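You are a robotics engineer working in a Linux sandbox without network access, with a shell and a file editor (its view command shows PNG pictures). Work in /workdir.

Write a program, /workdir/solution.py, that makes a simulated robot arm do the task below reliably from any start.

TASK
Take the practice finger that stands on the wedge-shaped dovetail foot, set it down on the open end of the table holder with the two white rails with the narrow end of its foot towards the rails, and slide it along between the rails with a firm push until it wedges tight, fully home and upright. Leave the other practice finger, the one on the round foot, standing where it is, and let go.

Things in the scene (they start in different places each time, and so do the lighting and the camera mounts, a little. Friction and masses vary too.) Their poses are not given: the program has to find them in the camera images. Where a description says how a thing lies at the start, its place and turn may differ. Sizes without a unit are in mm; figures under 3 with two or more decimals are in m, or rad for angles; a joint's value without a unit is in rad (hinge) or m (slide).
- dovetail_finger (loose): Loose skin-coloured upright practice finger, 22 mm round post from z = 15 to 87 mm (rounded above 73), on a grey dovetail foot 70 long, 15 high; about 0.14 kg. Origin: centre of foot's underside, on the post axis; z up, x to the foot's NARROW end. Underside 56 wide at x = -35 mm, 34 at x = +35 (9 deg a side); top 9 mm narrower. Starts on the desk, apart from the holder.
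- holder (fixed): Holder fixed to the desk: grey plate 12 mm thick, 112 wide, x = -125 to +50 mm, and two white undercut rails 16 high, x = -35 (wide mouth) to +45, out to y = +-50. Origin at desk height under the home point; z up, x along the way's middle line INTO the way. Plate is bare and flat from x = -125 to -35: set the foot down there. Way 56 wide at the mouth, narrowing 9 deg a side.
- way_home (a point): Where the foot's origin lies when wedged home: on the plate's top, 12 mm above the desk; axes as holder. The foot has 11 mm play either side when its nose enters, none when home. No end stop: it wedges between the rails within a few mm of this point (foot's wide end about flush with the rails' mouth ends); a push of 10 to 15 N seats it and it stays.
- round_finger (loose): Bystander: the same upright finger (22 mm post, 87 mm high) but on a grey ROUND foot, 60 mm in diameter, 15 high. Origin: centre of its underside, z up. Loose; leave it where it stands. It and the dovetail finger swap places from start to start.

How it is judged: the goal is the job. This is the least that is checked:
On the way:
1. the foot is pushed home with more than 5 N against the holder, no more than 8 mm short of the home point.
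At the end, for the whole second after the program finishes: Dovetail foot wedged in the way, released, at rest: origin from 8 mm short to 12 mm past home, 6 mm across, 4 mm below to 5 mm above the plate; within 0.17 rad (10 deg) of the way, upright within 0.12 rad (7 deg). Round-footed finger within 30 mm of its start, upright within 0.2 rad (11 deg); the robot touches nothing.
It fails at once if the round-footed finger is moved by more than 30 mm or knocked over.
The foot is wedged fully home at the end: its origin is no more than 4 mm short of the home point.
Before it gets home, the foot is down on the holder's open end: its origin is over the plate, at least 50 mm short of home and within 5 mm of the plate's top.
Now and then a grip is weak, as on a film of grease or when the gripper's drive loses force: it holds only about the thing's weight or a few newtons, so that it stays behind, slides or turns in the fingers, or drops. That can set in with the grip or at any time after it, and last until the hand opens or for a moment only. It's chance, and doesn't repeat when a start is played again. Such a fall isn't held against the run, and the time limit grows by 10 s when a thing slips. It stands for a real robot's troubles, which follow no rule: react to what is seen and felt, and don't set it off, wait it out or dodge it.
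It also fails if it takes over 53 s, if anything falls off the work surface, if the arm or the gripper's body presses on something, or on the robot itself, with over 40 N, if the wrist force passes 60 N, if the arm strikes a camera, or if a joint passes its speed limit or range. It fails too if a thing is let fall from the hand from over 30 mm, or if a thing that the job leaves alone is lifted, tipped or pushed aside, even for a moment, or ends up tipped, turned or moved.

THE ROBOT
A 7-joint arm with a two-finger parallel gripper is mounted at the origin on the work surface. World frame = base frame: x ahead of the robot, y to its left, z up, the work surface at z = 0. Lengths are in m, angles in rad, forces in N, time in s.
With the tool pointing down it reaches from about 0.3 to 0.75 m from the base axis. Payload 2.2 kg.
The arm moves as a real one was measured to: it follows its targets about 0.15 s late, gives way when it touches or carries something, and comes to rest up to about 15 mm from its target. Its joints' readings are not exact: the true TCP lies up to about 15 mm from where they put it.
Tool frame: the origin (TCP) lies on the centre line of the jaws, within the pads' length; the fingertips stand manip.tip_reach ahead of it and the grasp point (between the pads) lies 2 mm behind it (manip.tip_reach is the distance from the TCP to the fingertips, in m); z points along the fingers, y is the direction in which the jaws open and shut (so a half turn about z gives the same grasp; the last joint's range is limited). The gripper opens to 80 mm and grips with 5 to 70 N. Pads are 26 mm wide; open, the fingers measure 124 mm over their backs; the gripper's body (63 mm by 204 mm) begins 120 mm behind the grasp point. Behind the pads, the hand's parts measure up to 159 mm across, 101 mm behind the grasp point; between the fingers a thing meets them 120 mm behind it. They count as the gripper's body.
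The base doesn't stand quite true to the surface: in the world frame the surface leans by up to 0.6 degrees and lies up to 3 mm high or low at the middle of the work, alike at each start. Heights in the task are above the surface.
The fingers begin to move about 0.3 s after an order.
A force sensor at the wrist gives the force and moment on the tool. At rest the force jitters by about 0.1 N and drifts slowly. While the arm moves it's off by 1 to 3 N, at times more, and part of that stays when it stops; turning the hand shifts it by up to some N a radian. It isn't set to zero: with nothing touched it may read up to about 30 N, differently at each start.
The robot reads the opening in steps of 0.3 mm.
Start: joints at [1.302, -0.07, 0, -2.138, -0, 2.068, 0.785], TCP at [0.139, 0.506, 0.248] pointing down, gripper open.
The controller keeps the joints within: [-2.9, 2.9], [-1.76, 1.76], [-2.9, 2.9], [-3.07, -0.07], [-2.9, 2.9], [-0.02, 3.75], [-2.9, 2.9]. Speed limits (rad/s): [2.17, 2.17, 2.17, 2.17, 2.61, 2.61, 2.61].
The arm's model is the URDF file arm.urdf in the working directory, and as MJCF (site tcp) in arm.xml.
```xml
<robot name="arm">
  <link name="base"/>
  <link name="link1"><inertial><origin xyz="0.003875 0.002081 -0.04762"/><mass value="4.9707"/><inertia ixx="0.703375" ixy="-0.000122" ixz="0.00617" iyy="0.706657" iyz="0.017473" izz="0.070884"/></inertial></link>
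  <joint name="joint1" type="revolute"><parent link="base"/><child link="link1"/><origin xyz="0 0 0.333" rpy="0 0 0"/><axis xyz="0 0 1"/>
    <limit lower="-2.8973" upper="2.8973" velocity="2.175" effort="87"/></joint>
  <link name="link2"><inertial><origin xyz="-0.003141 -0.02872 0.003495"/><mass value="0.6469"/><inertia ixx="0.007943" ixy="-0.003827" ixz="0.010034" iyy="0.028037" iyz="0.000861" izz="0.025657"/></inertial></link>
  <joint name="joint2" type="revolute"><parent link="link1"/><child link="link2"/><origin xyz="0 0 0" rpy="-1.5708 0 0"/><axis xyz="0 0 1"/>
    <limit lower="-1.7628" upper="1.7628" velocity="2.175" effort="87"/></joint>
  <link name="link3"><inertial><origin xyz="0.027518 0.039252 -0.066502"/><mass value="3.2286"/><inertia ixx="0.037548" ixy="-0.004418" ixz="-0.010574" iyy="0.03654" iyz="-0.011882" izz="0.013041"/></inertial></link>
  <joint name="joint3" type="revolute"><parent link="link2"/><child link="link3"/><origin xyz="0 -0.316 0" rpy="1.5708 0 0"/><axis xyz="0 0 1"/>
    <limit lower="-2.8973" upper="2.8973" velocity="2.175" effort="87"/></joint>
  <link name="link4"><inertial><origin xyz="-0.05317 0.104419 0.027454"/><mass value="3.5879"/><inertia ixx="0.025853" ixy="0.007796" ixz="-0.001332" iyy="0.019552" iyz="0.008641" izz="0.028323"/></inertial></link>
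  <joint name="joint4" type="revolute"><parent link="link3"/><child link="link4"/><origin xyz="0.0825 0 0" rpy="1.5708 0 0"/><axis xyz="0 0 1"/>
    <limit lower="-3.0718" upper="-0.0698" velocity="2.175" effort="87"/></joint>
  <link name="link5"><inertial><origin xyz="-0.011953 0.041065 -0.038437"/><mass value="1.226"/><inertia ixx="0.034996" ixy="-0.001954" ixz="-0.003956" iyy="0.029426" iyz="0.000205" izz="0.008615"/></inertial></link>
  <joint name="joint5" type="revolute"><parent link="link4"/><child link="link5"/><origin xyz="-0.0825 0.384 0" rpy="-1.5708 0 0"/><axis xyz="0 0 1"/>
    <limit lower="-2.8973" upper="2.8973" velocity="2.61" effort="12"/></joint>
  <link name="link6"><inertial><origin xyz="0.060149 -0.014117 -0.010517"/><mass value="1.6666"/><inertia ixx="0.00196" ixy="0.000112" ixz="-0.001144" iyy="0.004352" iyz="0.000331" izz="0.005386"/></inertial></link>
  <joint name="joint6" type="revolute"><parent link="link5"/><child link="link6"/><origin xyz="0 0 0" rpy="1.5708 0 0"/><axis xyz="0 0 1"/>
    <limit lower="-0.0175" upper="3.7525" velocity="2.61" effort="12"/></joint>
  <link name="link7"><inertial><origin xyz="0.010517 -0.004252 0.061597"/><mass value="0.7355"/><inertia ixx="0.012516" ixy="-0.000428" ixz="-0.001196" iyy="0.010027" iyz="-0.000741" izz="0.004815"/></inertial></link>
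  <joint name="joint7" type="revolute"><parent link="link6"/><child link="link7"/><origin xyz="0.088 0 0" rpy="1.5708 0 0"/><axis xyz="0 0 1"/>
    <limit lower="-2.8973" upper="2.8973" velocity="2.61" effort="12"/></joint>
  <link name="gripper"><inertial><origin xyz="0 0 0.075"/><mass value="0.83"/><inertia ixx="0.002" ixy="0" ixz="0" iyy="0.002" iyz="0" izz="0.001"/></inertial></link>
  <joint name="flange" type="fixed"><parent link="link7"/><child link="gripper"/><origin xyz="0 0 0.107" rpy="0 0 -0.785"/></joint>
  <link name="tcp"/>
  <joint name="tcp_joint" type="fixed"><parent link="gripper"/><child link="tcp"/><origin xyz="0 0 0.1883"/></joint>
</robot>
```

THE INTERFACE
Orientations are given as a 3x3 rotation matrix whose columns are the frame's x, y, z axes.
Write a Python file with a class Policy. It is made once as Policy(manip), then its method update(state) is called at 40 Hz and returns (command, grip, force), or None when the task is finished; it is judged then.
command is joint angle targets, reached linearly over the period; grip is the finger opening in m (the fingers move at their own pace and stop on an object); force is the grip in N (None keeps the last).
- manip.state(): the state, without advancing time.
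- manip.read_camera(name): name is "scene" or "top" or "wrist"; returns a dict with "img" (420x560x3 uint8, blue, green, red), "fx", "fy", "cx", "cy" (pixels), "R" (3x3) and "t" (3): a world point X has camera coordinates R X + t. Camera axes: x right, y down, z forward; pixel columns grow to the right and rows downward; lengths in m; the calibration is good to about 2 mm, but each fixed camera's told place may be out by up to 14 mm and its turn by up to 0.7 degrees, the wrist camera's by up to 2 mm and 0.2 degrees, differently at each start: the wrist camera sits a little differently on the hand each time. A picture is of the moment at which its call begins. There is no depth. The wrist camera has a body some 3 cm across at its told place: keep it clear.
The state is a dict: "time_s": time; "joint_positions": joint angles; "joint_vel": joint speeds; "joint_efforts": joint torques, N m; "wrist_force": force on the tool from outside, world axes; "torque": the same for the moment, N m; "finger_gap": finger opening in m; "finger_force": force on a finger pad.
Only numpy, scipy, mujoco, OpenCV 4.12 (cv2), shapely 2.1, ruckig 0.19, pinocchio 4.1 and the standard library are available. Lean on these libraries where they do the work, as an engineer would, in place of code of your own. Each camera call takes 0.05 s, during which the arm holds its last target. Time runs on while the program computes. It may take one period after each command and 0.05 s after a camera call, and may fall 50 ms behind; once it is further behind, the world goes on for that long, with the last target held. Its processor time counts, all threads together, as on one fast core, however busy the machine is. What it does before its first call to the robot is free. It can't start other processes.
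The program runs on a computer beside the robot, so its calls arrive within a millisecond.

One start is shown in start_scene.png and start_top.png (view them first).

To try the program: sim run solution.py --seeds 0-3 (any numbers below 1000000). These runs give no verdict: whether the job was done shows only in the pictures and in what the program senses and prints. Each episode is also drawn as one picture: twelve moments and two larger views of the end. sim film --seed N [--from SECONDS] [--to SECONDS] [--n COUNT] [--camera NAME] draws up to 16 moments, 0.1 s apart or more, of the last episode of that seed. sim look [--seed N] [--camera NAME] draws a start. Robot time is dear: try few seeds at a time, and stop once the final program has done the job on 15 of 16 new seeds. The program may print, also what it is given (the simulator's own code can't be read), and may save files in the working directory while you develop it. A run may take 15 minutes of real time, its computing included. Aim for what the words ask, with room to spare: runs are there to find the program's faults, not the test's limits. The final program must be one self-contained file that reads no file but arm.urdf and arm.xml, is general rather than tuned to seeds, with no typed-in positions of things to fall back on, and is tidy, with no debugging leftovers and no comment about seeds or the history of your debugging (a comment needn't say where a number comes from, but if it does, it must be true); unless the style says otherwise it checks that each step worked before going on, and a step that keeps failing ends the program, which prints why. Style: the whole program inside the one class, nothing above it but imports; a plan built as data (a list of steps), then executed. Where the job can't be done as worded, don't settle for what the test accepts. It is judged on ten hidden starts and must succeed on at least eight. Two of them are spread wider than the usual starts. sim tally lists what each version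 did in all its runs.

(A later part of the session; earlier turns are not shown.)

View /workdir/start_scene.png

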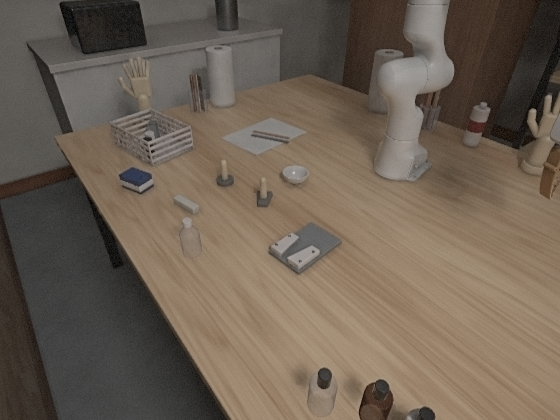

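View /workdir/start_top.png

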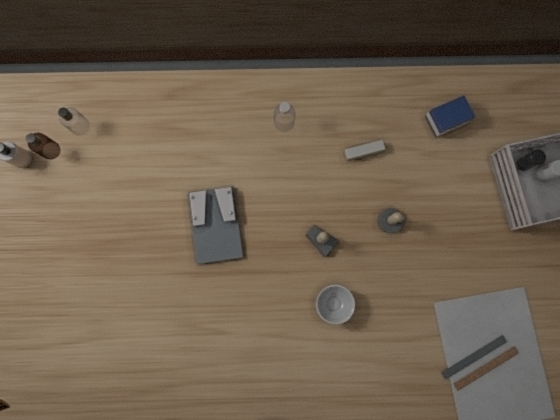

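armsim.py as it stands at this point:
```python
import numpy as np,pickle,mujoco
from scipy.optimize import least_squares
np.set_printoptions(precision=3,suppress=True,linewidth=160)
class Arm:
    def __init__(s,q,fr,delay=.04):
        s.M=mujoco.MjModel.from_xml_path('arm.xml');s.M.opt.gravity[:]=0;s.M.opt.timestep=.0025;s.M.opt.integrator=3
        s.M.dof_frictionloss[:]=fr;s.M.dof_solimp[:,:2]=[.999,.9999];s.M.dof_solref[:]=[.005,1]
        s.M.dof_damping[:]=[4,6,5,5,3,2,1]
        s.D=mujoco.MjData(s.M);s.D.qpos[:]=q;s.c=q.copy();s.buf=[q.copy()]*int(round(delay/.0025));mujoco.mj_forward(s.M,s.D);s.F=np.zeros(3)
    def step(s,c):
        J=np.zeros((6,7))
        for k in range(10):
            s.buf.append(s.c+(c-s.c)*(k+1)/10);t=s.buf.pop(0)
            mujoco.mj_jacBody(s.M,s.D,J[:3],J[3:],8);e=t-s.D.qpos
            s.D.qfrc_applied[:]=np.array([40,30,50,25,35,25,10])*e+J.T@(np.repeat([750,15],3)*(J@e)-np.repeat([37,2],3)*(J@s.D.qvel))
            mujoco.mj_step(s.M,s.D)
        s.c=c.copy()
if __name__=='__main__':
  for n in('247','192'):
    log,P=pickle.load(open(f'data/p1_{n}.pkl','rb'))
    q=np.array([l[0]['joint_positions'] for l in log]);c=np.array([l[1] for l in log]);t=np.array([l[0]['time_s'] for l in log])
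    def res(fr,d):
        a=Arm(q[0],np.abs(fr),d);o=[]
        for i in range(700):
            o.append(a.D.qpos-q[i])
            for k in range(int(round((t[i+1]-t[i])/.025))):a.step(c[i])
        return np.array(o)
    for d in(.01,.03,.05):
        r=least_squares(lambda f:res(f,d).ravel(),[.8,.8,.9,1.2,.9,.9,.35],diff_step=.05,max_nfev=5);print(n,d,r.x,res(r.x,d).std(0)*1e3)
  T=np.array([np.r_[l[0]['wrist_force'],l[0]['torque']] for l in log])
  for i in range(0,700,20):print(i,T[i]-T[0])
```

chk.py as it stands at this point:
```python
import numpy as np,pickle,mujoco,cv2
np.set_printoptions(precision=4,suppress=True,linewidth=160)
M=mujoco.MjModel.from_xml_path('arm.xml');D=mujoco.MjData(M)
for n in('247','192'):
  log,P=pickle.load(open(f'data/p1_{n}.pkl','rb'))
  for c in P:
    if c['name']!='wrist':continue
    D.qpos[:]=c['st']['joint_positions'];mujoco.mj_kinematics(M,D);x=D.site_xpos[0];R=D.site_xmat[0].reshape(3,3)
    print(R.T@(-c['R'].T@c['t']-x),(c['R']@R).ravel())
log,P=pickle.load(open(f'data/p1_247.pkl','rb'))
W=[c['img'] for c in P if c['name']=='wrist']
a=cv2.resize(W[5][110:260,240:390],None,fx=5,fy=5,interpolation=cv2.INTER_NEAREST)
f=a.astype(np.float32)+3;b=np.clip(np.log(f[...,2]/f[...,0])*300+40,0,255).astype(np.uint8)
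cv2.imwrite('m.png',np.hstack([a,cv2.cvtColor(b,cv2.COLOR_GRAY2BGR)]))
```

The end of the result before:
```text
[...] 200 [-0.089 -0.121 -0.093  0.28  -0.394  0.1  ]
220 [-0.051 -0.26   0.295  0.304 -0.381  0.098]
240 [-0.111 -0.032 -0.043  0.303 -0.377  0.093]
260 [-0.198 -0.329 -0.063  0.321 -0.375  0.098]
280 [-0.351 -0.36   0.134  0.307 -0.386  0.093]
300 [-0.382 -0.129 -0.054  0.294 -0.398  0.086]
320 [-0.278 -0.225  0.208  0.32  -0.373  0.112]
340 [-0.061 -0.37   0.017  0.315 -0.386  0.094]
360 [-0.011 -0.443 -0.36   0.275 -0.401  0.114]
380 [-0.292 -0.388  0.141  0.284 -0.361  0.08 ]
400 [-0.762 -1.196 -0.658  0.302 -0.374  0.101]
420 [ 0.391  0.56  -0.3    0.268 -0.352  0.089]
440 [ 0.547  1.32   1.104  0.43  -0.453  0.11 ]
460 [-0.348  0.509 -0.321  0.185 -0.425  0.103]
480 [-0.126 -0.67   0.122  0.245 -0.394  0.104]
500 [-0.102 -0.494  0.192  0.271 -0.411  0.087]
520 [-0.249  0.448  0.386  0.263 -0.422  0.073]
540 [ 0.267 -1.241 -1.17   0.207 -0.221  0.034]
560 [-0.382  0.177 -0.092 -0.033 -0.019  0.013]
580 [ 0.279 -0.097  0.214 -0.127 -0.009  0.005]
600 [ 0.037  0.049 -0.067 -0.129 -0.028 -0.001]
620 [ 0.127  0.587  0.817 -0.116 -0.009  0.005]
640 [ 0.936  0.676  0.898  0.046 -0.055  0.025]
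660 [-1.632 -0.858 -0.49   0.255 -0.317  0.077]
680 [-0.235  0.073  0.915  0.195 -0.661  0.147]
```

```bash
cd /workdir; sed -i 's/for d in(.01,.03,.05)/for d in(.065,.075,.085,.095)/; /T=np.array/,$d' armsim.py; python armsim.py
```

```text
247 0.065 [ 1.364  1.229  0.493  0.822 -1.242  0.854  0.457] [3.014 2.427 1.761 2.069 0.017 2.053 5.537]
247 0.075 [1.431 1.201 0.477 0.701 7.668 0.847 0.379] [1.806 2.163 1.651 1.522 0.015 1.607 0.837]
247 0.085 [ 1.322  1.159  0.642  0.69  16.854  0.838  0.295] [1.961 2.236 2.317 1.491 0.014 1.579 5.462]
247 0.095 [1.337 1.118 0.848 0.638 0.752 0.827 0.205] [ 3.357  2.511  3.117  1.672  0.014  1.718 10.775]
192 0.065 [  1.512   1.612   0.44    0.868 -12.594   0.816   0.444] [3.003 2.031 2.279 2.642 0.018 1.822 5.565]
192 0.075 [1.39  1.539 0.516 0.825 9.612 0.818 0.367] [1.848 1.569 2.228 1.766 0.017 1.687 0.733]
192 0.085 [  1.394   1.469   0.552   0.755 -13.071   0.824   0.292] [2.336 1.979 2.281 1.593 0.016 1.639 5.323]
192 0.095 [1.347 1.392 0.574 0.724 5.341 0.822 0.221] [ 4.017  2.929  2.357  2.441  0.015  1.794 10.764]
```

```bash
cd /workdir; cat > vis.py <<'E'
import cv2, numpy as np
from scipy.spatial.transform import Rotation
class V:
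    def __init__(self):
        def prism(lo, z0, z1, hi=None):
            hi = lo if hi is None else hi
            return np.array([np.c_[lo, [z0]*len(lo)], np.c_[hi, [z1]*len(hi)]]) / 1000
        def wedge(a, b): return [(-35,-a),(35,-b),(35,b),(-35,a)]
        def disc(r): 
            a=np.linspace(0,2*np.pi,20,endpoint=False); return r*np.c_[np.cos(a),np.sin(a)]
        post=np.vstack([prism(disc(11),15,75).reshape(-1,3),prism(disc(8),83,87,disc(2)).reshape(-1,3)])
        rail=np.array([(-35,23.2),(45,10.6),(45,50),(-35,50)])
        railb=np.array([(-35,28),(45,15.4),(45,50),(-35,50)])
        self.shapes={'dovetail':dict(grey=prism(wedge(28,17),0,15,wedge(23.5,12.5)),post=post,rails=[]),
          'round':dict(grey=prism(disc(30),0,15),post=post,rails=[]),
          'holder':dict(grey=prism([(-125,-56),(50,-56),(50,56),(-125,56)],-12,0),post=None,rails=[prism(railb*[1,s],0,16,rail*[1,s]) for s in(1,-1)])}
    @staticmethod
    def frame(p,yaw=0.):
        T=np.eye(4);T[:3,:3]=Rotation.from_euler('z',yaw).as_matrix();T[:3,3]=p;return T
    @staticmethod
    def project(v,T,P):
        X=(P.reshape(-1,3)@T[:3,:3].T+T[:3,3])@v['R'].T+v['t']
        return X[:,:2]/X[:,2:]*[v['fx'],v['fy']]+[v['cx'],v['cy']]
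    def prep(self,v):
        f=v['img'].astype(np.float32)+3
        v['hue']=cv2.GaussianBlur(np.log(f[...,2]/f[...,0]),(0,0),.7)
        v['lum']=cv2.GaussianBlur(np.log(f.mean(2)),(0,0),.6)
        return v
E
cat > t1.py <<'E'
from vis import *
import pickle
from scipy.optimize import least_squares
S=V()
log,P=pickle.load(open('data/p1_247.pkl','rb'))
W=[c for c in P if c['name']=='wrist']
v=W[0]
f=cv2.resize(v['img'][0:260,160:420],None,fx=4,fy=4,interpolation=cv2.INTER_CUBIC)
obj=np.array([(-125,56,0),(-125,-56,0),(-35,50,16),(-35,-50,16),(45,50,16)])/1000.
img=np.array([(261,246),(394,203),(224.5,140),(362.5,95),(181,19)],float)
def T(x):
    t=np.eye(4);t[:3,:3]=Rotation.from_rotvec(x[3:]).as_matrix();t[:3,3]=x[:3];return t
r=least_squares(lambda x:(S.project(v,T(x),obj)-img).ravel(),[.5,.25,0,0,0,0]);print(r.x,r.fun)
for p in [S.shapes['holder']['grey']]+S.shapes['holder']['rails']:
    u=(S.project(v,T(r.x),p[1])-[160,0]+.5)*4-.5
    cv2.polylines(f,[np.int32(u)],True,(0,0,255),1)
cv2.imwrite('m.png',f)
E
python t1.py
```

View /workdir/m.png

```text
[ 0.51750881  0.24412721  0.01783469  0.03596413 -0.05120086  0.32425253] [-1.8933242  -0.15510932  0.20681668  0.00280872  0.61762084 -0.01644346
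  0.94987358 -1.09813684 -0.11338906  1.15650334]
```

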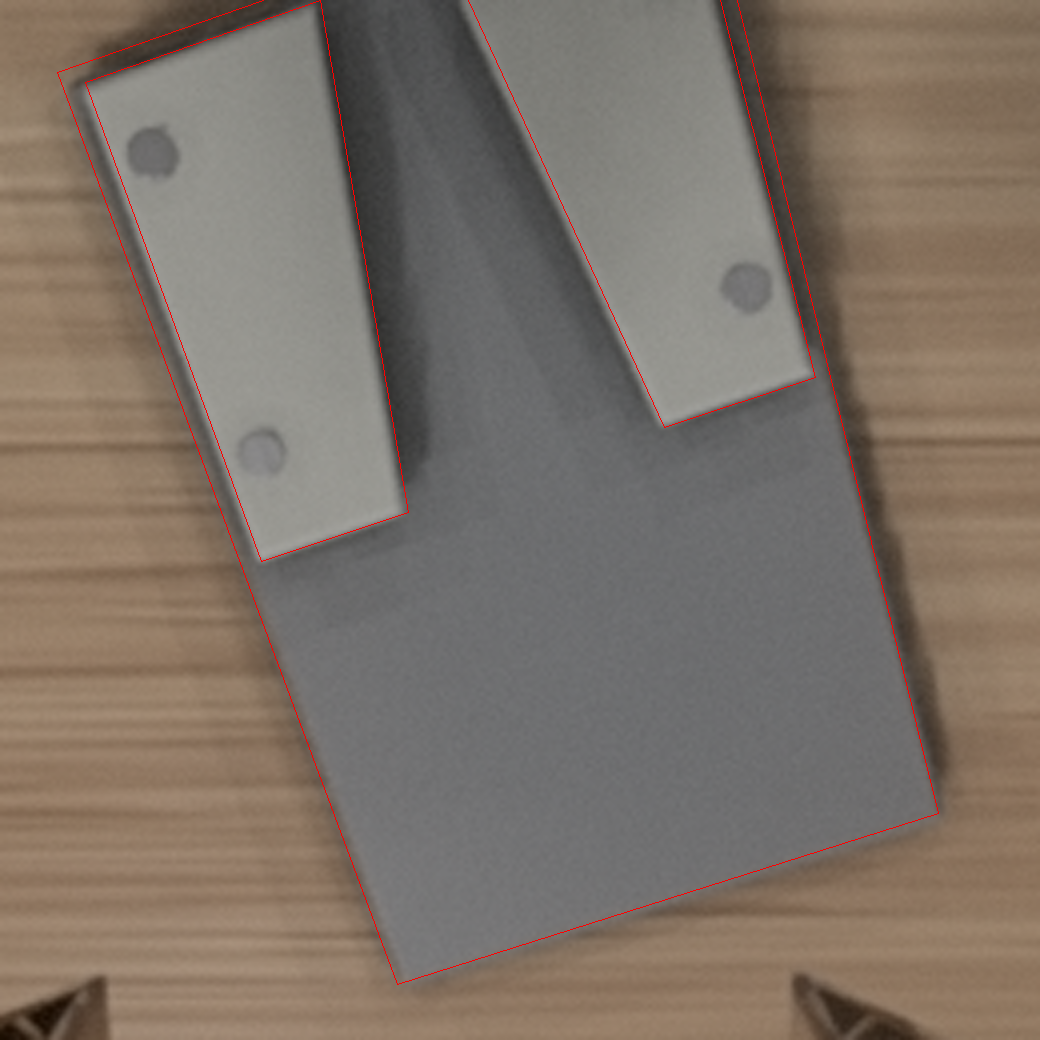

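```bash
cd /workdir; cat > solution.py <<'E'
import cv2
import mujoco
import numpy as np
import ruckig
from scipy import ndimage, sparse
from scipy.spatial.transform import Rotation


class Policy:
    """Slides the dovetail-footed finger into its holder."""

    class StepFailed(Exception):
        """A step's check did not hold."""

    PERIOD = 0.025
    MAX_FAILURES = 4

    # Arm servo, fitted to logged motion.
    JOINT_STIFFNESS = np.array([40.0, 30, 50, 25, 35, 25, 10])
    JOINT_DAMPING = np.array([4.0, 6, 5, 5, 3, 2, 1])
    FLANGE_STIFFNESS = np.repeat([750.0, 15], 3)
    FLANGE_DAMPING = np.repeat([37.0, 2], 3)
    JOINT_FRICTION = np.array([1.3, 1.2, 0.5, 0.7, 0.7, 0.8, 0.35])
    SERVO_DELAY = 0.1
    WRIST_RANGE = 2.7

    PLATE_HEIGHT = 0.012
    FOOT_RADIUS = 0.045
    POST_WIDTH = 0.022
    TIP_HEIGHT = 0.025
    LOOK_HEIGHT = 0.135
    HOVER = 0.010
    SET_DOWN_X = -0.084
    OPEN = 0.065
    GRIP_FORCE = 45.0
    PUSH_FORCE = 14.0
    PRESS_FORCE = 3.0

    def __init__(self, manip):
        cv2.setNumThreads(1)
        self.manip = manip
        self.model = mujoco.MjModel.from_xml_path("arm.xml")
        self.data = mujoco.MjData(self.model)
        self.shapes = self.make_shapes()
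        self.plan = [
            ("survey", self.survey, "survey"),
            ("locate holder", self.locate_holder, "locate holder"),
            ("locate finger", self.locate_finger, "locate finger"),
            ("grasp", self.grasp, "locate finger"),
            ("lift", self.lift, "locate finger"),
            ("carry", self.carry, "locate finger"),
            ("set down", self.set_down, "locate finger"),
            ("push home", self.push_home, "locate finger"),
            ("let go", self.let_go, "let go"),
            ("check seat", self.check_seat, "locate finger"),
        ]
        self.state = manip.state()
        self.q_ref = np.array(self.state["joint_positions"])
        tool = self.tool()
        self.pose = np.r_[tool[:3, 3], self.yaw_of(tool), 0, 0]
        self.q_ref = self.inverse(self.pose)
        self.q_speed = np.zeros(7)
        self.history = [np.r_[self.now - self.PERIOD, self.q_ref]]
        self.trim = np.zeros(7)
        self.wrench = np.zeros(6)
        self.touching = False
        self.opening = 0.08
        self.grip_force = self.GRIP_FORCE
        self.holder = self.finger = self.in_hand = None
        self.runner = self.execute()

    def update(self, state):
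        self.state = state
        try:
            next(self.runner)
        except StopIteration:
            return None
        return self.servo(), self.opening, self.grip_force

    def execute(self):
        names = [name for name, _, _ in self.plan]
        failures = dict.fromkeys(names, 0)
        index = 0
        while index < len(self.plan):
            name, action, fallback = self.plan[index]
            try:
                yield from action()
                index += 1
            except self.StepFailed as why:
                failures[name] += 1
                print(f"{self.now:.1f} s: '{name}' failed: {why}")
                yield from self.let_go()
                if failures[name] >= self.MAX_FAILURES:
                    print(f"Giving up: '{name}' keeps failing.")
                    return
                index = names.index(fallback)

    def require(self, condition, why):
        if not condition:
            raise self.StepFailed(why)

    # ------------------------------------------------------------------ steps

    def survey(self):
        yield
        view = self.look("top")
        _, labels, stats, centres = cv2.connectedComponentsWithStats(
            cv2.morphologyEx(np.uint8(view["grey"] > 0.5), cv2.MORPH_CLOSE, np.ones((3, 3))))
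        spots = self.back_project(view, centres, self.PLATE_HEIGHT)
        areas = stats[:, 4] * (np.linalg.norm(spots - view["eye"], axis=1) / view["fx"]) ** 2
        reachable = np.abs(np.hypot(*spots[:, :2].T) - 0.55) < 0.28

        def matches(kind, least, most, height):
            return [(*self.search(view, kind, np.r_[spots[i, :2], height], 0.05 if kind == "holder" else 0.02), i)
                    for i in np.flatnonzero(reachable & (areas > least) & (areas < most))]

        holders = matches("holder", 0.014, 0.032, self.PLATE_HEIGHT)
        rounds = matches("round", 0.001, 0.005, 0.0)
        pairs = [(a, b) for a in matches("dovetail", 0.001, 0.005, 0.0) for b in rounds if a[2] != b[2]]
        self.require(holders and pairs, "the holder and both fingers are not all in the top view")
        _, self.holder, holder_label = min(holders, key=lambda m: m[0])
        (_, self.finger, finger_label), (_, self.bystander, _) = min(pairs, key=lambda p: p[0][0] + p[1][0])
        own = ndimage.binary_dilation(np.isin(labels, [holder_label, finger_label]), iterations=3)
        rows, columns = np.nonzero(ndimage.binary_opening(view["grey"] > 0.3, np.ones((3, 3))) & ~own)
        self.clutter = self.back_project(view, np.c_[columns, rows], self.PLATE_HEIGHT)[:, :2]
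        self.surveyed = np.array([self.holder[:3, 3], self.finger[:3, 3]])
        self.sighted = self.surveyed.copy()

    def locate_holder(self):
        spot = self.holder @ [-0.05, 0, 0, 1]
        yield from self.move([*spot[:2], self.LOOK_HEIGHT + 0.015, self.yaw_of(self.holder), 0, 0])
        yield from self.settle(0.004)
        view = self.look()
        cost, guess = self.search(view, "holder", self.holder[:3, 3], 0.05, self.yaw_of(self.holder) + np.array([-0.05, 0, 0.05]))
        holder, support = self.fit(view, "holder", guess, 0.02)
        self.require(support > 0.6, "the holder's edges do not match")
        self.holder = holder
        self.sighted[0] = holder[:3, 3]
        self.sighted[1] = self.finger[:3, 3] = self.surveyed[1] + self.sighted[0] - self.surveyed[0]

    def locate_finger(self):
        for _ in range(3):
            spot = self.finger[:3, 3]
            yaw = self.wrist_yaw(spot, self.yaw_of(self.finger))
            yield from self.move([*spot[:2], spot[2] + self.LOOK_HEIGHT, yaw, 0, 0])
            yield from self.settle(0.004)
            view = self.look()
            cost, guess = self.search(view, "dovetail", spot, 0.05)
            self.finger, support = self.fit(view, "dovetail", guess, 0.01)
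            self.require(support > 0.6, "the dovetail foot's edges do not match")
            if abs(self.wrist_yaw(spot, self.yaw_of(self.finger)) - yaw) < 0.4:
                break
        self.sighted[1] = self.finger[:3, 3]

    def grasp(self):
        self.opening, self.grip_force = self.OPEN, self.GRIP_FORCE
        height = self.TIP_HEIGHT + self.manip.tip_reach

        def above(rise):
            spot = self.finger[:3, 3]
            return [*spot[:2], spot[2] + rise, self.wrist_yaw(spot, self.yaw_of(self.finger)), 0, 0]

        yield from self.move(above(0.12))
        yield from self.move(above(height + 0.012), speed=0.15, guard=8.0)
        yield from self.settle(0.003)
        finger, support = self.fit(self.look(), "dovetail", self.finger, 0.01)
        self.require(support > 0.5, "the foot is not between the jaws")
        self.finger = finger
        yield from self.move(above(height), speed=0.05, guard=8.0)
        yield from self.settle(0.0015)
        self.touching = True
        self.opening = 0.0
        yield from self.wait(2.0, lambda: self.state["finger_gap"] < self.POST_WIDTH + 0.002)
        yield from self.wait(0.35)
        self.require(self.holding(), "the jaws did not close on the post")
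        self.finger, support = self.fit(self.look(), "dovetail", self.finger, 0.01)
        self.in_hand = np.linalg.inv(self.tool()) @ self.finger

    def lift(self):
        self.touching = False
        yield from self.move(self.pose + [0, 0, self.PLATE_HEIGHT + self.HOVER, 0, 0, 0], speed=0.08)
        yield from self.settle(0.003)
        self.check_grip()

    def carry(self):
        goal = self.tool_pose_for(self.holder @ self.frame([self.SET_DOWN_X - 0.006, 0, self.HOVER]))
        yield from self.follow(self.route(goal), speed=0.2, watch=self.check_grip)

    def set_down(self):
        for _ in range(2):
            yield from self.settle(0.002)
            view = self.look()
            self.holder, support = self.fit(view, "holder", self.holder, 0.01)
            yield from self.move(self.tool_pose_for(self.holder @ self.frame([self.SET_DOWN_X, 0, 0.006])), speed=0.05)
        yield from self.settle(0.001)
        self.look()
        yield from self.tare()
        start, began = self.pose.copy(), self.now
        while self.load()[2] < self.PRESS_FORCE:
            self.pose[2] = start[2] - 0.012 * (self.now - began)
            self.require(self.pose[2] > start[2] - 0.018, "the foot did not meet the plate")
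            yield
            self.touching = True
        yield from self.wait(0.2)
        self.look()

    def push_home(self):
        axes = self.holder[:3, :3]
        effort = np.zeros(6)
        began, seated = self.now, 0
        speed = 0.0
        travel = -self.foot_in_way()[0, 3]
        while seated < 16:
            load = self.load()
            force, moment = axes.T @ load[:3], axes.T @ load[3:]
            speed = min(speed + 0.1 * self.PERIOD, 0.04, 0.005 + 1.5 * travel) if travel > 0 else 0.0
            travel -= speed * self.PERIOD
            self.pose[:3] += axes[:, 0] * speed * self.PERIOD
            if travel < 0.004:
                effort[0] += 2.0 * (self.PUSH_FORCE + force[0]) * self.PERIOD
            effort[1] += 2.5 * force[1] * self.PERIOD
            effort[2] += 2.5 * (force[2] - self.PRESS_FORCE) * self.PERIOD
            effort[5] += 3.0 * moment[2] * self.PERIOD
            self.wrench = np.r_[axes @ effort[:3], axes @ effort[3:]]
            seated = seated + 1 if -force[0] > self.PUSH_FORCE - 1.5 else 0
            self.require(self.foot_in_way()[0, 3] < 0.012, "the hand went past home")
            self.require(self.now - began < 8.0, "the push never firmed up")
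            yield
        self.look()

    def let_go(self):
        wrench = self.wrench.copy()
        if wrench.any():
            for share in np.linspace(1, 0, 16):
                self.wrench = wrench * share
                yield
        self.opening = self.OPEN
        yield from self.wait(1.5, lambda: self.state["finger_gap"] > 0.045)
        self.in_hand, self.touching = None, False
        self.look()
        yield from self.move([*self.pose[:2], self.holder[2, 3] + self.LOOK_HEIGHT, self.pose[3], 0, 0], speed=0.2)

    def check_seat(self):
        yield from self.settle(0.004)
        self.look()

    # ------------------------------------------------------------------ holding and carrying

    def holding(self):
        return abs(self.state["finger_gap"] - self.POST_WIDTH) < 0.005

    def check_grip(self):
        self.require(self.holding(), "the post is no longer between the jaws")
        view = self.look()
        seen, support = self.fit(view, "dovetail", view["tool"] @ self.in_hand, 0.05)

    def foot_in_way(self):
        return np.linalg.inv(self.holder) @ self.tool() @ self.in_hand

    def tool_pose_for(self, foot):
        tool = foot @ np.linalg.inv(self.in_hand)
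        yaw = self.yaw_of(tool)
        lean = Rotation.from_matrix(tool[:3, :3] @ self.tool_frame([0, 0, 0, yaw, 0, 0])[:3, :3].T).as_rotvec()
        return np.r_[tool[:3, 3], self.wrist_yaw(tool[:3, 3], yaw), lean[:2]]

    def route(self, goal):
        cell = 0.006
        low = np.array([0.2, -0.65])
        grid = low + cell * np.moveaxis(np.indices((110, 217)), 0, -1)
        offsets = self.sighted[:, :2] - self.surveyed[:, :2]
        weights = 1 / (np.linalg.norm(self.clutter[:, None] - self.surveyed[:, :2], axis=2) ** 2 + 1e-6)
        clutter = self.clutter + weights @ offsets / weights.sum(1, keepdims=True)
        cells = np.int32(np.round((clutter - low) / cell))
        cells = cells[np.all((cells >= 0) & (cells < grid.shape[:2]), axis=1)]
        free = np.ones(grid.shape[:2], bool)
        free[tuple(cells.T)] = False
        local = (grid - self.holder[:2, 3]) @ self.holder[:2, :2]
        to_rails = np.linalg.norm(np.maximum(np.abs(local - [0.005, 0]) - [0.04, 0.05], 0), axis=2)
        room = np.minimum(ndimage.distance_transform_edt(free) * cell, to_rails + 0.01) - self.FOOT_RADIUS
        reach = np.abs(np.linalg.norm(grid, axis=2) - 0.52)
        cost = 1 + (np.maximum(0.06 - room, 0) / 0.02) ** 4 + (np.maximum(reach - 0.16, 0) / 0.02) ** 2
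        nodes = np.arange(cost.size).reshape(cost.shape)
        inner = nodes[1:-1, 1:-1].ravel()
        steps = [(1, 0), (0, 1), (1, 1), (1, -1)]
        others = [inner + a * cost.shape[1] + b for a, b in steps]
        lengths = [np.hypot(*step) * (cost.flat[inner] + cost.flat[other]) for step, other in zip(steps, others)]
        graph = sparse.csr_matrix((np.hstack(lengths), (np.tile(inner, 4), np.hstack(others))), (cost.size,) * 2)
        first, last = (nodes[tuple(np.int32(np.round((p[:2] - low) / cell)))] for p in (self.pose, goal))
        _, before = sparse.csgraph.dijkstra(graph, directed=False, indices=last, return_predecessors=True)
        chain = [first]
        while chain[-1] != last:
            chain.append(before[chain[-1]])
        points = np.vstack([self.pose[:2], grid.reshape(-1, 2)[chain[1:-1]], goal[:2]])
        points = ndimage.gaussian_filter1d(np.pad(points, ((16, 16), (0, 0)), "reflect", reflect_type="odd"), 4, axis=0)[16:-16]
        self.room = ndimage.map_coordinates(room, ((points - low) / cell).T, order=1)
        path = np.linspace(self.pose, goal, len(points))
        path[:, :2] = points
        return path

    # ------------------------------------------------------------------ motion

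    @property
    def now(self):
        return self.state["time_s"]

    @staticmethod
    def frame(position, yaw=0.0):
        c, s = np.cos(yaw), np.sin(yaw)
        return np.array([[c, -s, 0, position[0]], [s, c, 0, position[1]], [0, 0, 1, position[2]], [0, 0, 0, 1]])

    @staticmethod
    def yaw_of(frame):
        return np.arctan2(frame[1, 0], frame[0, 0])

    def tool_frame(self, pose):
        frame = self.frame(pose[:3], pose[3])
        frame[:3, :3] = Rotation.from_rotvec([pose[4], pose[5], 0]).as_matrix() @ frame[:3, :3] * [1, -1, -1]
        return frame

    def wrist_yaw(self, spot, yaw):
        middle = np.arctan2(spot[1], spot[0]) + np.pi / 4
        turn = (yaw - middle + np.pi) % (2 * np.pi) - np.pi
        return middle + np.clip(turn, -self.WRIST_RANGE, self.WRIST_RANGE)

    def forward(self, q):
        self.data.qpos[:] = q
        mujoco.mj_kinematics(self.model, self.data)
        mujoco.mj_comPos(self.model, self.data)
        frame = np.eye(4)
        frame[:3, :3], frame[:3, 3] = self.data.site_xmat[0].reshape(3, 3), self.data.site_xpos[0]
        return frame

    def tool(self):
        return self.forward(self.state["joint_positions"])

    def jacobian(self, point):
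        jacobian = np.zeros((6, 7))
        mujoco.mj_jac(self.model, self.data, jacobian[:3], jacobian[3:], point, self.model.nbody - 1)
        return jacobian

    def inverse(self, pose):
        goal, q = self.tool_frame(pose), self.q_ref.copy()
        for _ in range(4):
            frame = self.forward(q)
            error = np.r_[goal[:3, 3] - frame[:3, 3], Rotation.from_matrix(goal[:3, :3] @ frame[:3, :3].T).as_rotvec()]
            jacobian = self.jacobian(frame[:3, 3].copy())
            jacobian[:, 2] = 0
            q += jacobian.T @ np.linalg.solve(jacobian @ jacobian.T + 1e-4 * np.eye(6), error)
        return q

    def servo(self):
        history = np.array(self.history)
        elapsed = max(self.now - history[-1, 0], self.PERIOD)
        q = self.inverse(self.pose)
        speed = (q - self.q_ref) / elapsed
        acceleration = np.clip((speed - self.q_speed) / elapsed, -4, 4)
        self.q_ref, self.q_speed = q, speed
        self.history = self.history[-8:] + [np.r_[self.now, q]]
        due = np.array([np.interp(self.now - self.SERVO_DELAY, history[:, 0], column) for column in history.T[1:]])
        error = due - self.state["joint_positions"]
        correction = np.zeros(7)
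        if not self.touching:
            self.trim = np.clip(self.trim + self.PERIOD * np.clip(6 * error, -0.04, 0.04), -0.05, 0.05)
            correction = 0.5 * error
        tool = self.forward(q)
        flange = self.jacobian(self.data.xpos[-1].copy())
        foot = self.jacobian(tool[:3, 3] + tool[:3, 2] * (self.TIP_HEIGHT + self.manip.tip_reach))
        stiffness = np.diag(self.JOINT_STIFFNESS) + flange.T * self.FLANGE_STIFFNESS @ flange
        damping = np.diag(self.JOINT_DAMPING) + flange.T * self.FLANGE_DAMPING @ flange
        inertial = np.zeros(7)
        mujoco.mj_crb(self.model, self.data)
        mujoco.mj_mulM(self.model, self.data, inertial, acceleration)
        torque = inertial + damping @ speed + self.JOINT_FRICTION * np.tanh(speed / 0.01) + foot.T @ self.wrench
        target = q + self.trim + correction + np.linalg.solve(stiffness, torque)
        return np.clip(target, self.model.jnt_range[:, 0] + 0.03, self.model.jnt_range[:, 1] - 0.03)

    def move(self, goal, **how):
        yield from self.follow(np.array([self.pose, goal]), **how)

    def follow(self, path, speed=0.4, guard=20.0, watch=None):
        steps = np.diff(path, axis=0)
        turns = np.abs(steps[:, 3] - np.diff(np.arctan2(path[:, 1], path[:, 0]))) + np.linalg.norm(steps[:, 4:], axis=1)
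        marks = np.r_[0, np.cumsum(np.maximum(np.linalg.norm(steps[:, :3], axis=1) / speed, turns / 1.7) + 1e-6)]
        request, timing = ruckig.InputParameter(1), ruckig.Trajectory(1)
        request.target_position = [marks[-1]]
        request.max_velocity, request.max_acceleration, request.max_jerk = [1.0], [2.5], [14.0]
        ruckig.Ruckig(1).calculate(request, timing)
        began, watched = self.now - self.PERIOD, self.now
        force = np.array(self.state["wrist_force"])
        while True:
            progress = timing.at_time(min(self.now - began, timing.duration))[0][0]
            self.pose = np.array([np.interp(progress, marks, column) for column in path.T])
            done = self.now - began >= timing.duration
            yield
            self.require(np.linalg.norm(self.state["wrist_force"] - force) < guard, "the hand met something")
            if done:
                return
            if watch and self.now - watched > 0.3:
                watch()
                watched = self.now

    def wait(self, seconds, until=lambda: False):
        end = self.now + seconds
        while self.now < end and not until():
            yield

    def settle(self, tolerance):
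        yield from self.wait(0.15)
        yield from self.wait(0.7, lambda: np.linalg.norm(self.tool()[:3, 3] - self.pose[:3]) < tolerance
                             and np.abs(self.state["joint_vel"]).max() < 0.02)

    def raw_load(self):
        return np.r_[self.state["wrist_force"], self.state["torque"]]

    def tare(self):
        readings = []
        for _ in range(6):
            yield
            readings.append(self.raw_load())
        self.zero = np.mean(readings, axis=0)

    def load(self):
        return self.raw_load() - self.zero

    # ------------------------------------------------------------------ vision

    @staticmethod
    def make_shapes():
        def prism(bottom, z0, z1, top=None):
            top = bottom if top is None else top
            return np.vstack([np.c_[bottom, [z0] * len(bottom)], np.c_[top, [z1] * len(top)]]) / 1000

        def wedge(wide, narrow):
            return [(-35, -wide), (35, -narrow), (35, narrow), (-35, wide)]

        def disc(radius):
            angles = np.linspace(0, 2 * np.pi, 20, endpoint=False)
            return radius * np.c_[np.cos(angles), np.sin(angles)]

        post = np.vstack([prism(disc(11), 15, 75), prism(disc(8), 83, 87, disc(2))])
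        rail = np.array([(-35, 23.2, 16), (45, 10.6, 16), (45, 50, 16), (-35, 50, 16)]) / 1000
        return {
            "dovetail": {"body": prism(wedge(28, 17), 0, 15, wedge(23.5, 12.5)), "posts": [post], "rails": []},
            "round": {"body": prism(disc(30), 0, 15), "posts": [post], "rails": []},
            "holder": {"body": prism([(-125, -56), (50, -56), (50, 56), (-125, 56)], -12, 0), "posts": [],
                       "rails": [rail, rail * [1, -1, 1]]},
        }

    def look(self, camera="wrist"):
        self.state = self.manip.state()
        view = dict(self.manip.read_camera(camera), tool=self.tool())
        image = view["img"].astype(np.float32) + 3
        view["hue"] = cv2.GaussianBlur(cv2.log(image[..., 2] / image[..., 0]), (0, 0), 0.8)
        view["light"] = cv2.GaussianBlur(cv2.log(image[..., 1] + image[..., 2]), (0, 0), 0.7)
        view["eye"] = -view["R"].T @ view["t"]
        view["hidden"] = np.zeros(image.shape[:2], np.uint8)
        if camera == "wrist":
            inner, tip = self.state["finger_gap"] / 2 - 0.003, self.manip.tip_reach
            jaw = np.array([(x, inner + y, z) for x in (-0.016, 0.015) for y, z in
                            ((0, tip), (0.008, tip), (0, -0.09), (0.05, -0.09))])
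            for side in (1, -1):
                self.paint(view["hidden"], self.project(view, view["tool"], jaw * [1, side, 1]), 1)
        hues = view["hue"][::4, ::4][view["hidden"][::4, ::4] == 0]
        view["grey"] = np.clip(1 - view["hue"] / np.float32(np.percentile(hues, 65)), 0, 1)
        return view

    @staticmethod
    def project(view, frame, points):
        seen = (points @ frame[:3, :3].T + frame[:3, 3]) @ view["R"].T + view["t"]
        return seen[:, :2] / seen[:, 2:] * [view["fx"], view["fy"]] + [view["cx"], view["cy"]]

    @staticmethod
    def back_project(view, pixels, height):
        rays = np.c_[(pixels - [view["cx"], view["cy"]]) / [view["fx"], view["fy"]], np.ones(len(pixels))] @ view["R"]
        return view["eye"] + rays * (height - view["eye"][2]) / rays[:, 2:]

    @staticmethod
    def paint(canvas, pixels, value):
        cv2.fillConvexPoly(canvas, cv2.convexHull(np.int32(np.round(pixels * 16))), value, shift=4)

    def search(self, view, kind, spot, reach, yaws=None):
        shape = self.shapes[kind]
        if yaws is None:
            yaws = [0.0] if kind == "round" else np.arange(0, 2 * np.pi, np.pi / 18)
        scale = view["fx"] / np.linalg.norm(spot - view["eye"])
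        shrink = max(1, round(scale / 700))
        border, slack = int(0.008 * scale / shrink) + 1, int(reach * scale / shrink)
        pad = 400 // shrink
        grey = np.pad(view["grey"][::shrink, ::shrink], pad)
        known = np.pad(1 - view["hidden"][::shrink, ::shrink].astype(np.float32), pad)
        best = (np.inf, None)
        for yaw in yaws:
            frame = self.frame(spot, yaw)
            body = self.project(view, frame, shape["body"]) / shrink
            corner = np.int32(body.min(0)) - border
            width, height = np.int32(body.max(0)) + border + 1 - corner
            left, top = corner + pad - slack
            if min(left, top) < 0:
                continue
            template = np.zeros((height, width), np.float32)
            self.paint(template, body - corner, 1)
            around = cv2.dilate(template, cv2.getStructuringElement(cv2.MORPH_ELLIPSE, (2 * border + 1,) * 2))
            for post in shape["posts"]:
                self.paint(template, self.project(view, frame, post) / shrink - corner, 0)
            window = np.s_[top:top + height + 2 * slack, left:left + width + 2 * slack]
            evidence = (2 * grey[window] - 1) * known[window]
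            scores = cv2.matchTemplate(evidence, 2 * template - around, cv2.TM_CCORR) / around.sum()
            _, score, _, at = cv2.minMaxLoc(scores)
            if 1 - score < best[0]:
                pixel = self.project(view, frame, np.zeros((1, 3))) + (np.array(at) - slack) * shrink
                best = (1 - score, self.frame(self.back_project(view, pixel, spot[2])[0], yaw))
        cost, frame = best
        if kind == "holder":
            rails = np.array([rail.mean(0) for rail in shape["rails"]])
            frame = max(frame, frame @ self.frame([-0.075, 0, 0], np.pi),
                        key=lambda f: self.sample(view["light"], self.project(view, f, rails)[None]).sum())
        return cost, frame

    @staticmethod
    def sample(image, pixels):
        return cv2.remap(image, np.float32(pixels), None, cv2.INTER_LINEAR, borderMode=cv2.BORDER_REPLICATE)

    def outline(self, view, frame, corners):
        pixels = self.project(view, frame, corners)
        order = cv2.convexHull(np.float32(pixels), returnPoints=False).ravel()
        pixels, corners = pixels[np.r_[order, order[0]]], corners[np.r_[order, order[0]]]
        sides = np.diff(pixels, axis=0)
        lengths = np.linalg.norm(sides, axis=1)
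        marks = np.r_[0, np.cumsum(lengths)]
        along = np.arange(1.0, marks[-1], 3.0)
        points = np.column_stack([np.interp(along, marks, column) for column in corners.T])
        side = np.searchsorted(marks, along) - 1
        return points, sides[side, ::-1] * [1, -1] / lengths[side, None]

    def edges(self, view, kind, frame):
        shape = self.shapes[kind]
        hidden = view["hidden"].copy()
        if kind == "holder" and self.in_hand is not None:
            self.paint(hidden, self.project(view, view["tool"] @ self.in_hand, self.shapes["dovetail"]["body"] * 1.15), 1)
        groups = []

        def add(corners, blocked, cue):
            points, normals = self.outline(view, frame, corners)
            pixels = self.project(view, frame, points)
            inside = np.all((pixels > 4) & (pixels < np.array(hidden.shape[::-1]) - 5), axis=1)
            keep = inside & (self.sample(blocked, pixels[None])[0] == 0)
            groups.append(np.c_[points, normals, np.tile(cue, (len(points), 1))][keep])

        for rail in shape["rails"]:
            add(rail, hidden, (0, -1))
        for post in shape["posts"]:
            off_foot = np.ones_like(hidden)
            self.paint(off_foot, self.project(view, frame, shape["body"] * [0.9, 0.9, 1]), 0)
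            add(post, hidden | off_foot, (-1, 0))
        for part in shape["posts"] + shape["rails"]:
            self.paint(hidden, self.project(view, frame, part), 1)
        add(shape["body"], cv2.dilate(hidden, np.ones((5, 5))), (1, 0))
        return np.split(np.vstack(groups), [3, 5], axis=1)

    def fit(self, view, kind, guess, tilt_doubt):
        frame = guess.copy()
        prior = np.diag(1 / np.array([0.03, 0.03, 0.03, tilt_doubt, tilt_doubt, 0.5]) ** 2)
        support = 0.0
        for span in (12, 8, 5, 3, 3):
            points, normals, cues = self.edges(view, kind, frame)
            if len(points) < 15:
                return guess, 0.0
            pixels = self.project(view, frame, points)
            offsets = np.arange(-span - 1, span + 1.1, 0.5)
            lines = pixels[:, None] + offsets[:, None] * normals[:, None]
            profile = cues[:, :1] * self.sample(view["hue"], lines) + cues[:, 1:] * self.sample(view["light"], lines)
            slope, offsets = np.maximum(profile[:, 4:] - profile[:, :-4], 0), offsets[2:-2]
            peak = offsets[np.argmax(slope * np.exp(-0.5 * (offsets / span) ** 2), axis=1)]
            near = slope ** 2 * (np.abs(offsets - peak[:, None]) <= 1.5) + 1e-12
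            found = (near * offsets).sum(1) / near.sum(1)
            strong = near.max(1) > 0.06 ** 2
            arms = points @ frame[:3, :3].T
            depth = (arms + frame[:3, 3]) @ view["R"][2] + view["t"][2]
            slant = ((pixels - [view["cx"], view["cy"]]) * normals).sum(1)
            pull = np.c_[normals * [view["fx"], view["fy"]], -slant] @ view["R"] / depth[:, None]
            jacobian = np.c_[pull, np.cross(arms, pull)]
            drift = np.r_[frame[:3, 3] - guess[:3, 3], Rotation.from_matrix(frame[:3, :3] @ guess[:3, :3].T).as_rotvec()]
            step = np.zeros(6)
            for _ in range(5):
                weights = 0.3 * strong / (1 + ((found - jacobian @ step) / (span / 4)) ** 2)
                step = np.linalg.solve(jacobian.T * weights @ jacobian + prior, jacobian.T @ (weights * found) - prior @ drift)
            frame[:3, 3] += step[:3]
            frame[:3, :3] = Rotation.from_rotvec(step[3:]).as_matrix() @ frame[:3, :3]
            support = np.mean(strong & (np.abs(found - jacobian @ step) < 1.5))
        return frame, support
E
cat > off.py <<'E'
import numpy as np,pickle,cv2,time,importlib
from solution import Policy
from scipy.spatial.transform import Rotation
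np.set_printoptions(precision=1,suppress=True,linewidth=170)
class Mock:
    tip_reach=.017
    def __init__(s,st): s.st=st
    def state(s): return s.st
    def read_camera(s,n): return s.c
def view(p,c):
    p.manip.c=c;p.manip.st=c['st'];return p.look(c['name'])
def fmt(T):
    y=np.arctan2(T[1,0],T[0,0]);return f"{T[:3,3]*1e3} yaw {np.degrees(y):.2f} up {np.round(np.degrees(T[:2,2]),2).tolist()}"
def draw(p,v,items,k=2):
    im=cv2.resize(v['img'],None,fx=k,fy=k,interpolation=cv2.INTER_CUBIC)
    for kind,T in items:
        e=p.edges(v,kind,T);u=(p.project(v,T,e[0])+.5)*k-.5
        for a in u: cv2.circle(im,tuple(np.int32(np.round(a))),1,(0,0,255) if kind=='holder' else (0,255,0),-1)
    c,_=cv2.findContours(cv2.resize(v['hidden'],None,fx=k,fy=k),cv2.RETR_LIST,cv2.CHAIN_APPROX_NONE);cv2.drawContours(im,c,-1,(255,0,0),1)
    return im
if __name__=='__main__':
  O=[]
  for n in('247','192'):
    log,P=pickle.load(open(f'data/p1_{n}.pkl','rb'))
    p=Policy(Mock(log[0][0]));p.manip.c=P[0]
    t=time.time();list(p.survey());print('survey',time.time()-t);print(fmt(p.holder),fmt(p.finger),fmt(p.bystander),sep='\n')
    W=[c for c in P if c['name']=='wrist']
    for i,c in enumerate(W):
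        t=time.time();v=view(p,c);t0=time.time()
        if i<2: kind='holder';cost,g=p.search(v,kind,p.holder[:3,3],.05,p.yaw_of(p.holder)+np.array([-.05,0,.05]))
        elif i>=5: kind='dovetail';cost,g=p.search(v,kind,p.finger[:3,3],.05)
        else: kind='round';cost,g=p.search(v,kind,p.bystander[:3,3],.05)
        t1=time.time();T,s=p.fit(v,kind,g,.03);print(kind,round(cost,2),fmt(T),round(s,2),np.array([t0-t,t1-t0,time.time()-t1])*1e3)
        if i in(0,6):O.append(draw(p,v,[(kind,T)]))
  cv2.imwrite('m.png',np.vstack([np.hstack(O[:2]),np.hstack(O[2:])]))
E
python off.py
```

View /workdir/m.png

```text
survey 0.16613435745239258
[495.9 260.4  12. ] yaw 20.00 up [0.0, 0.0]
[ 451.3 -199.7    0. ] yaw 0.00 up [0.0, 0.0]
[509.  -82.4   0. ] yaw 0.00 up [0.0, 0.0]
holder 0.2 [517.2 244.5  16.6] yaw 18.96 up [-1.69, 0.12] 0.98 [ 2.2  7.3 12. ]
holder 0.25 [515.7 246.   16.1] yaw 19.07 up [-1.55, -0.0] 0.99 [ 3.8 10.2 12.2]
round 0.37 [ 523.1 -104.9   -3.8] yaw 0.55 up [-0.35, 1.26] 0.87 [2.3 4.7 7.4]
round 0.43 [ 524.6 -111.9   -8.4] yaw 3.42 up [1.01, 1.5] 0.88 [2.  0.9 6.4]
round 0.33 [ 529.2 -101.5   -3.3] yaw 2.84 up [-1.09, -0.29] 0.87 [2.  1.3 6.9]
dovetail 0.42 [ 464.1 -223.4   -9.6] yaw 3.19 up [-1.53, 0.53] 0.84 [ 2.5 23.7  7. ]
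dovetail 0.43 [ 467.1 -230.1   -7.5] yaw 4.55 up [-0.42, 0.8] 0.86 [ 2.1 18.3  6.2]
dovetail 0.36 [ 471.7 -221.3    0.5] yaw 4.50 up [-0.62, 0.14] 0.68 [ 2.1 24.3  6.3]
dovetail 0.34 [ 471.7 -221.     0.2] yaw 4.75 up [-0.59, 0.13] 0.67 [ 3.7 24.1  6.1]
survey 0.1409897804260254
[690.6 180.4  12. ] yaw -20.00 up [0.0, 0.0]
[ 428.2 -375.3    0. ] yaw -160.00 up [0.0, 0.0]
[563.7 -59.1   0. ] yaw 0.00 up [0.0, 0.0]
holder 0.17 [685.9 173.   15.8] yaw -15.60 up [-1.82, 0.7] 0.97 [ 2.2  7.3 10.5]
holder 0.21 [684.8 174.6  15.8] yaw -15.53 up [-1.8, 0.68] 0.99 [ 2.1  9.4 10.6]
round 0.35 [554.1 -70.5  -5.1] yaw 6.83 up [1.19, 1.68] 0.75 [1.9 0.9 5.7]
round 0.4 [558.5 -74.6  -5.6] yaw 1.85 up [0.25, 1.34] 0.84 [2.5 1.  5.8]
round 0.34 [558.7 -64.2  -6.3] yaw 1.90 up [-0.9, -0.3] 0.97 [1.9 1.  6.1]
dovetail 0.4 [ 412.3 -383.8  -15.6] yaw -160.62 up [1.06, -0.65] 0.77 [ 2.2 22.4  7. ]
dovetail 0.38 [ 419.9 -387.2   -1.6] yaw -160.07 up [-1.15, 1.55] 0.85 [ 2.3 19.5  6.8]
dovetail 0.36 [ 419.7 -378.2   -5. ] yaw -160.35 up [0.39, 0.18] 0.82 [ 3.2 24.3  7.1]
dovetail 0.38 [ 419.6 -378.3   -4.9] yaw -160.26 up [0.43, 0.14] 0.81 [ 2.7 23.6  6.3]
```

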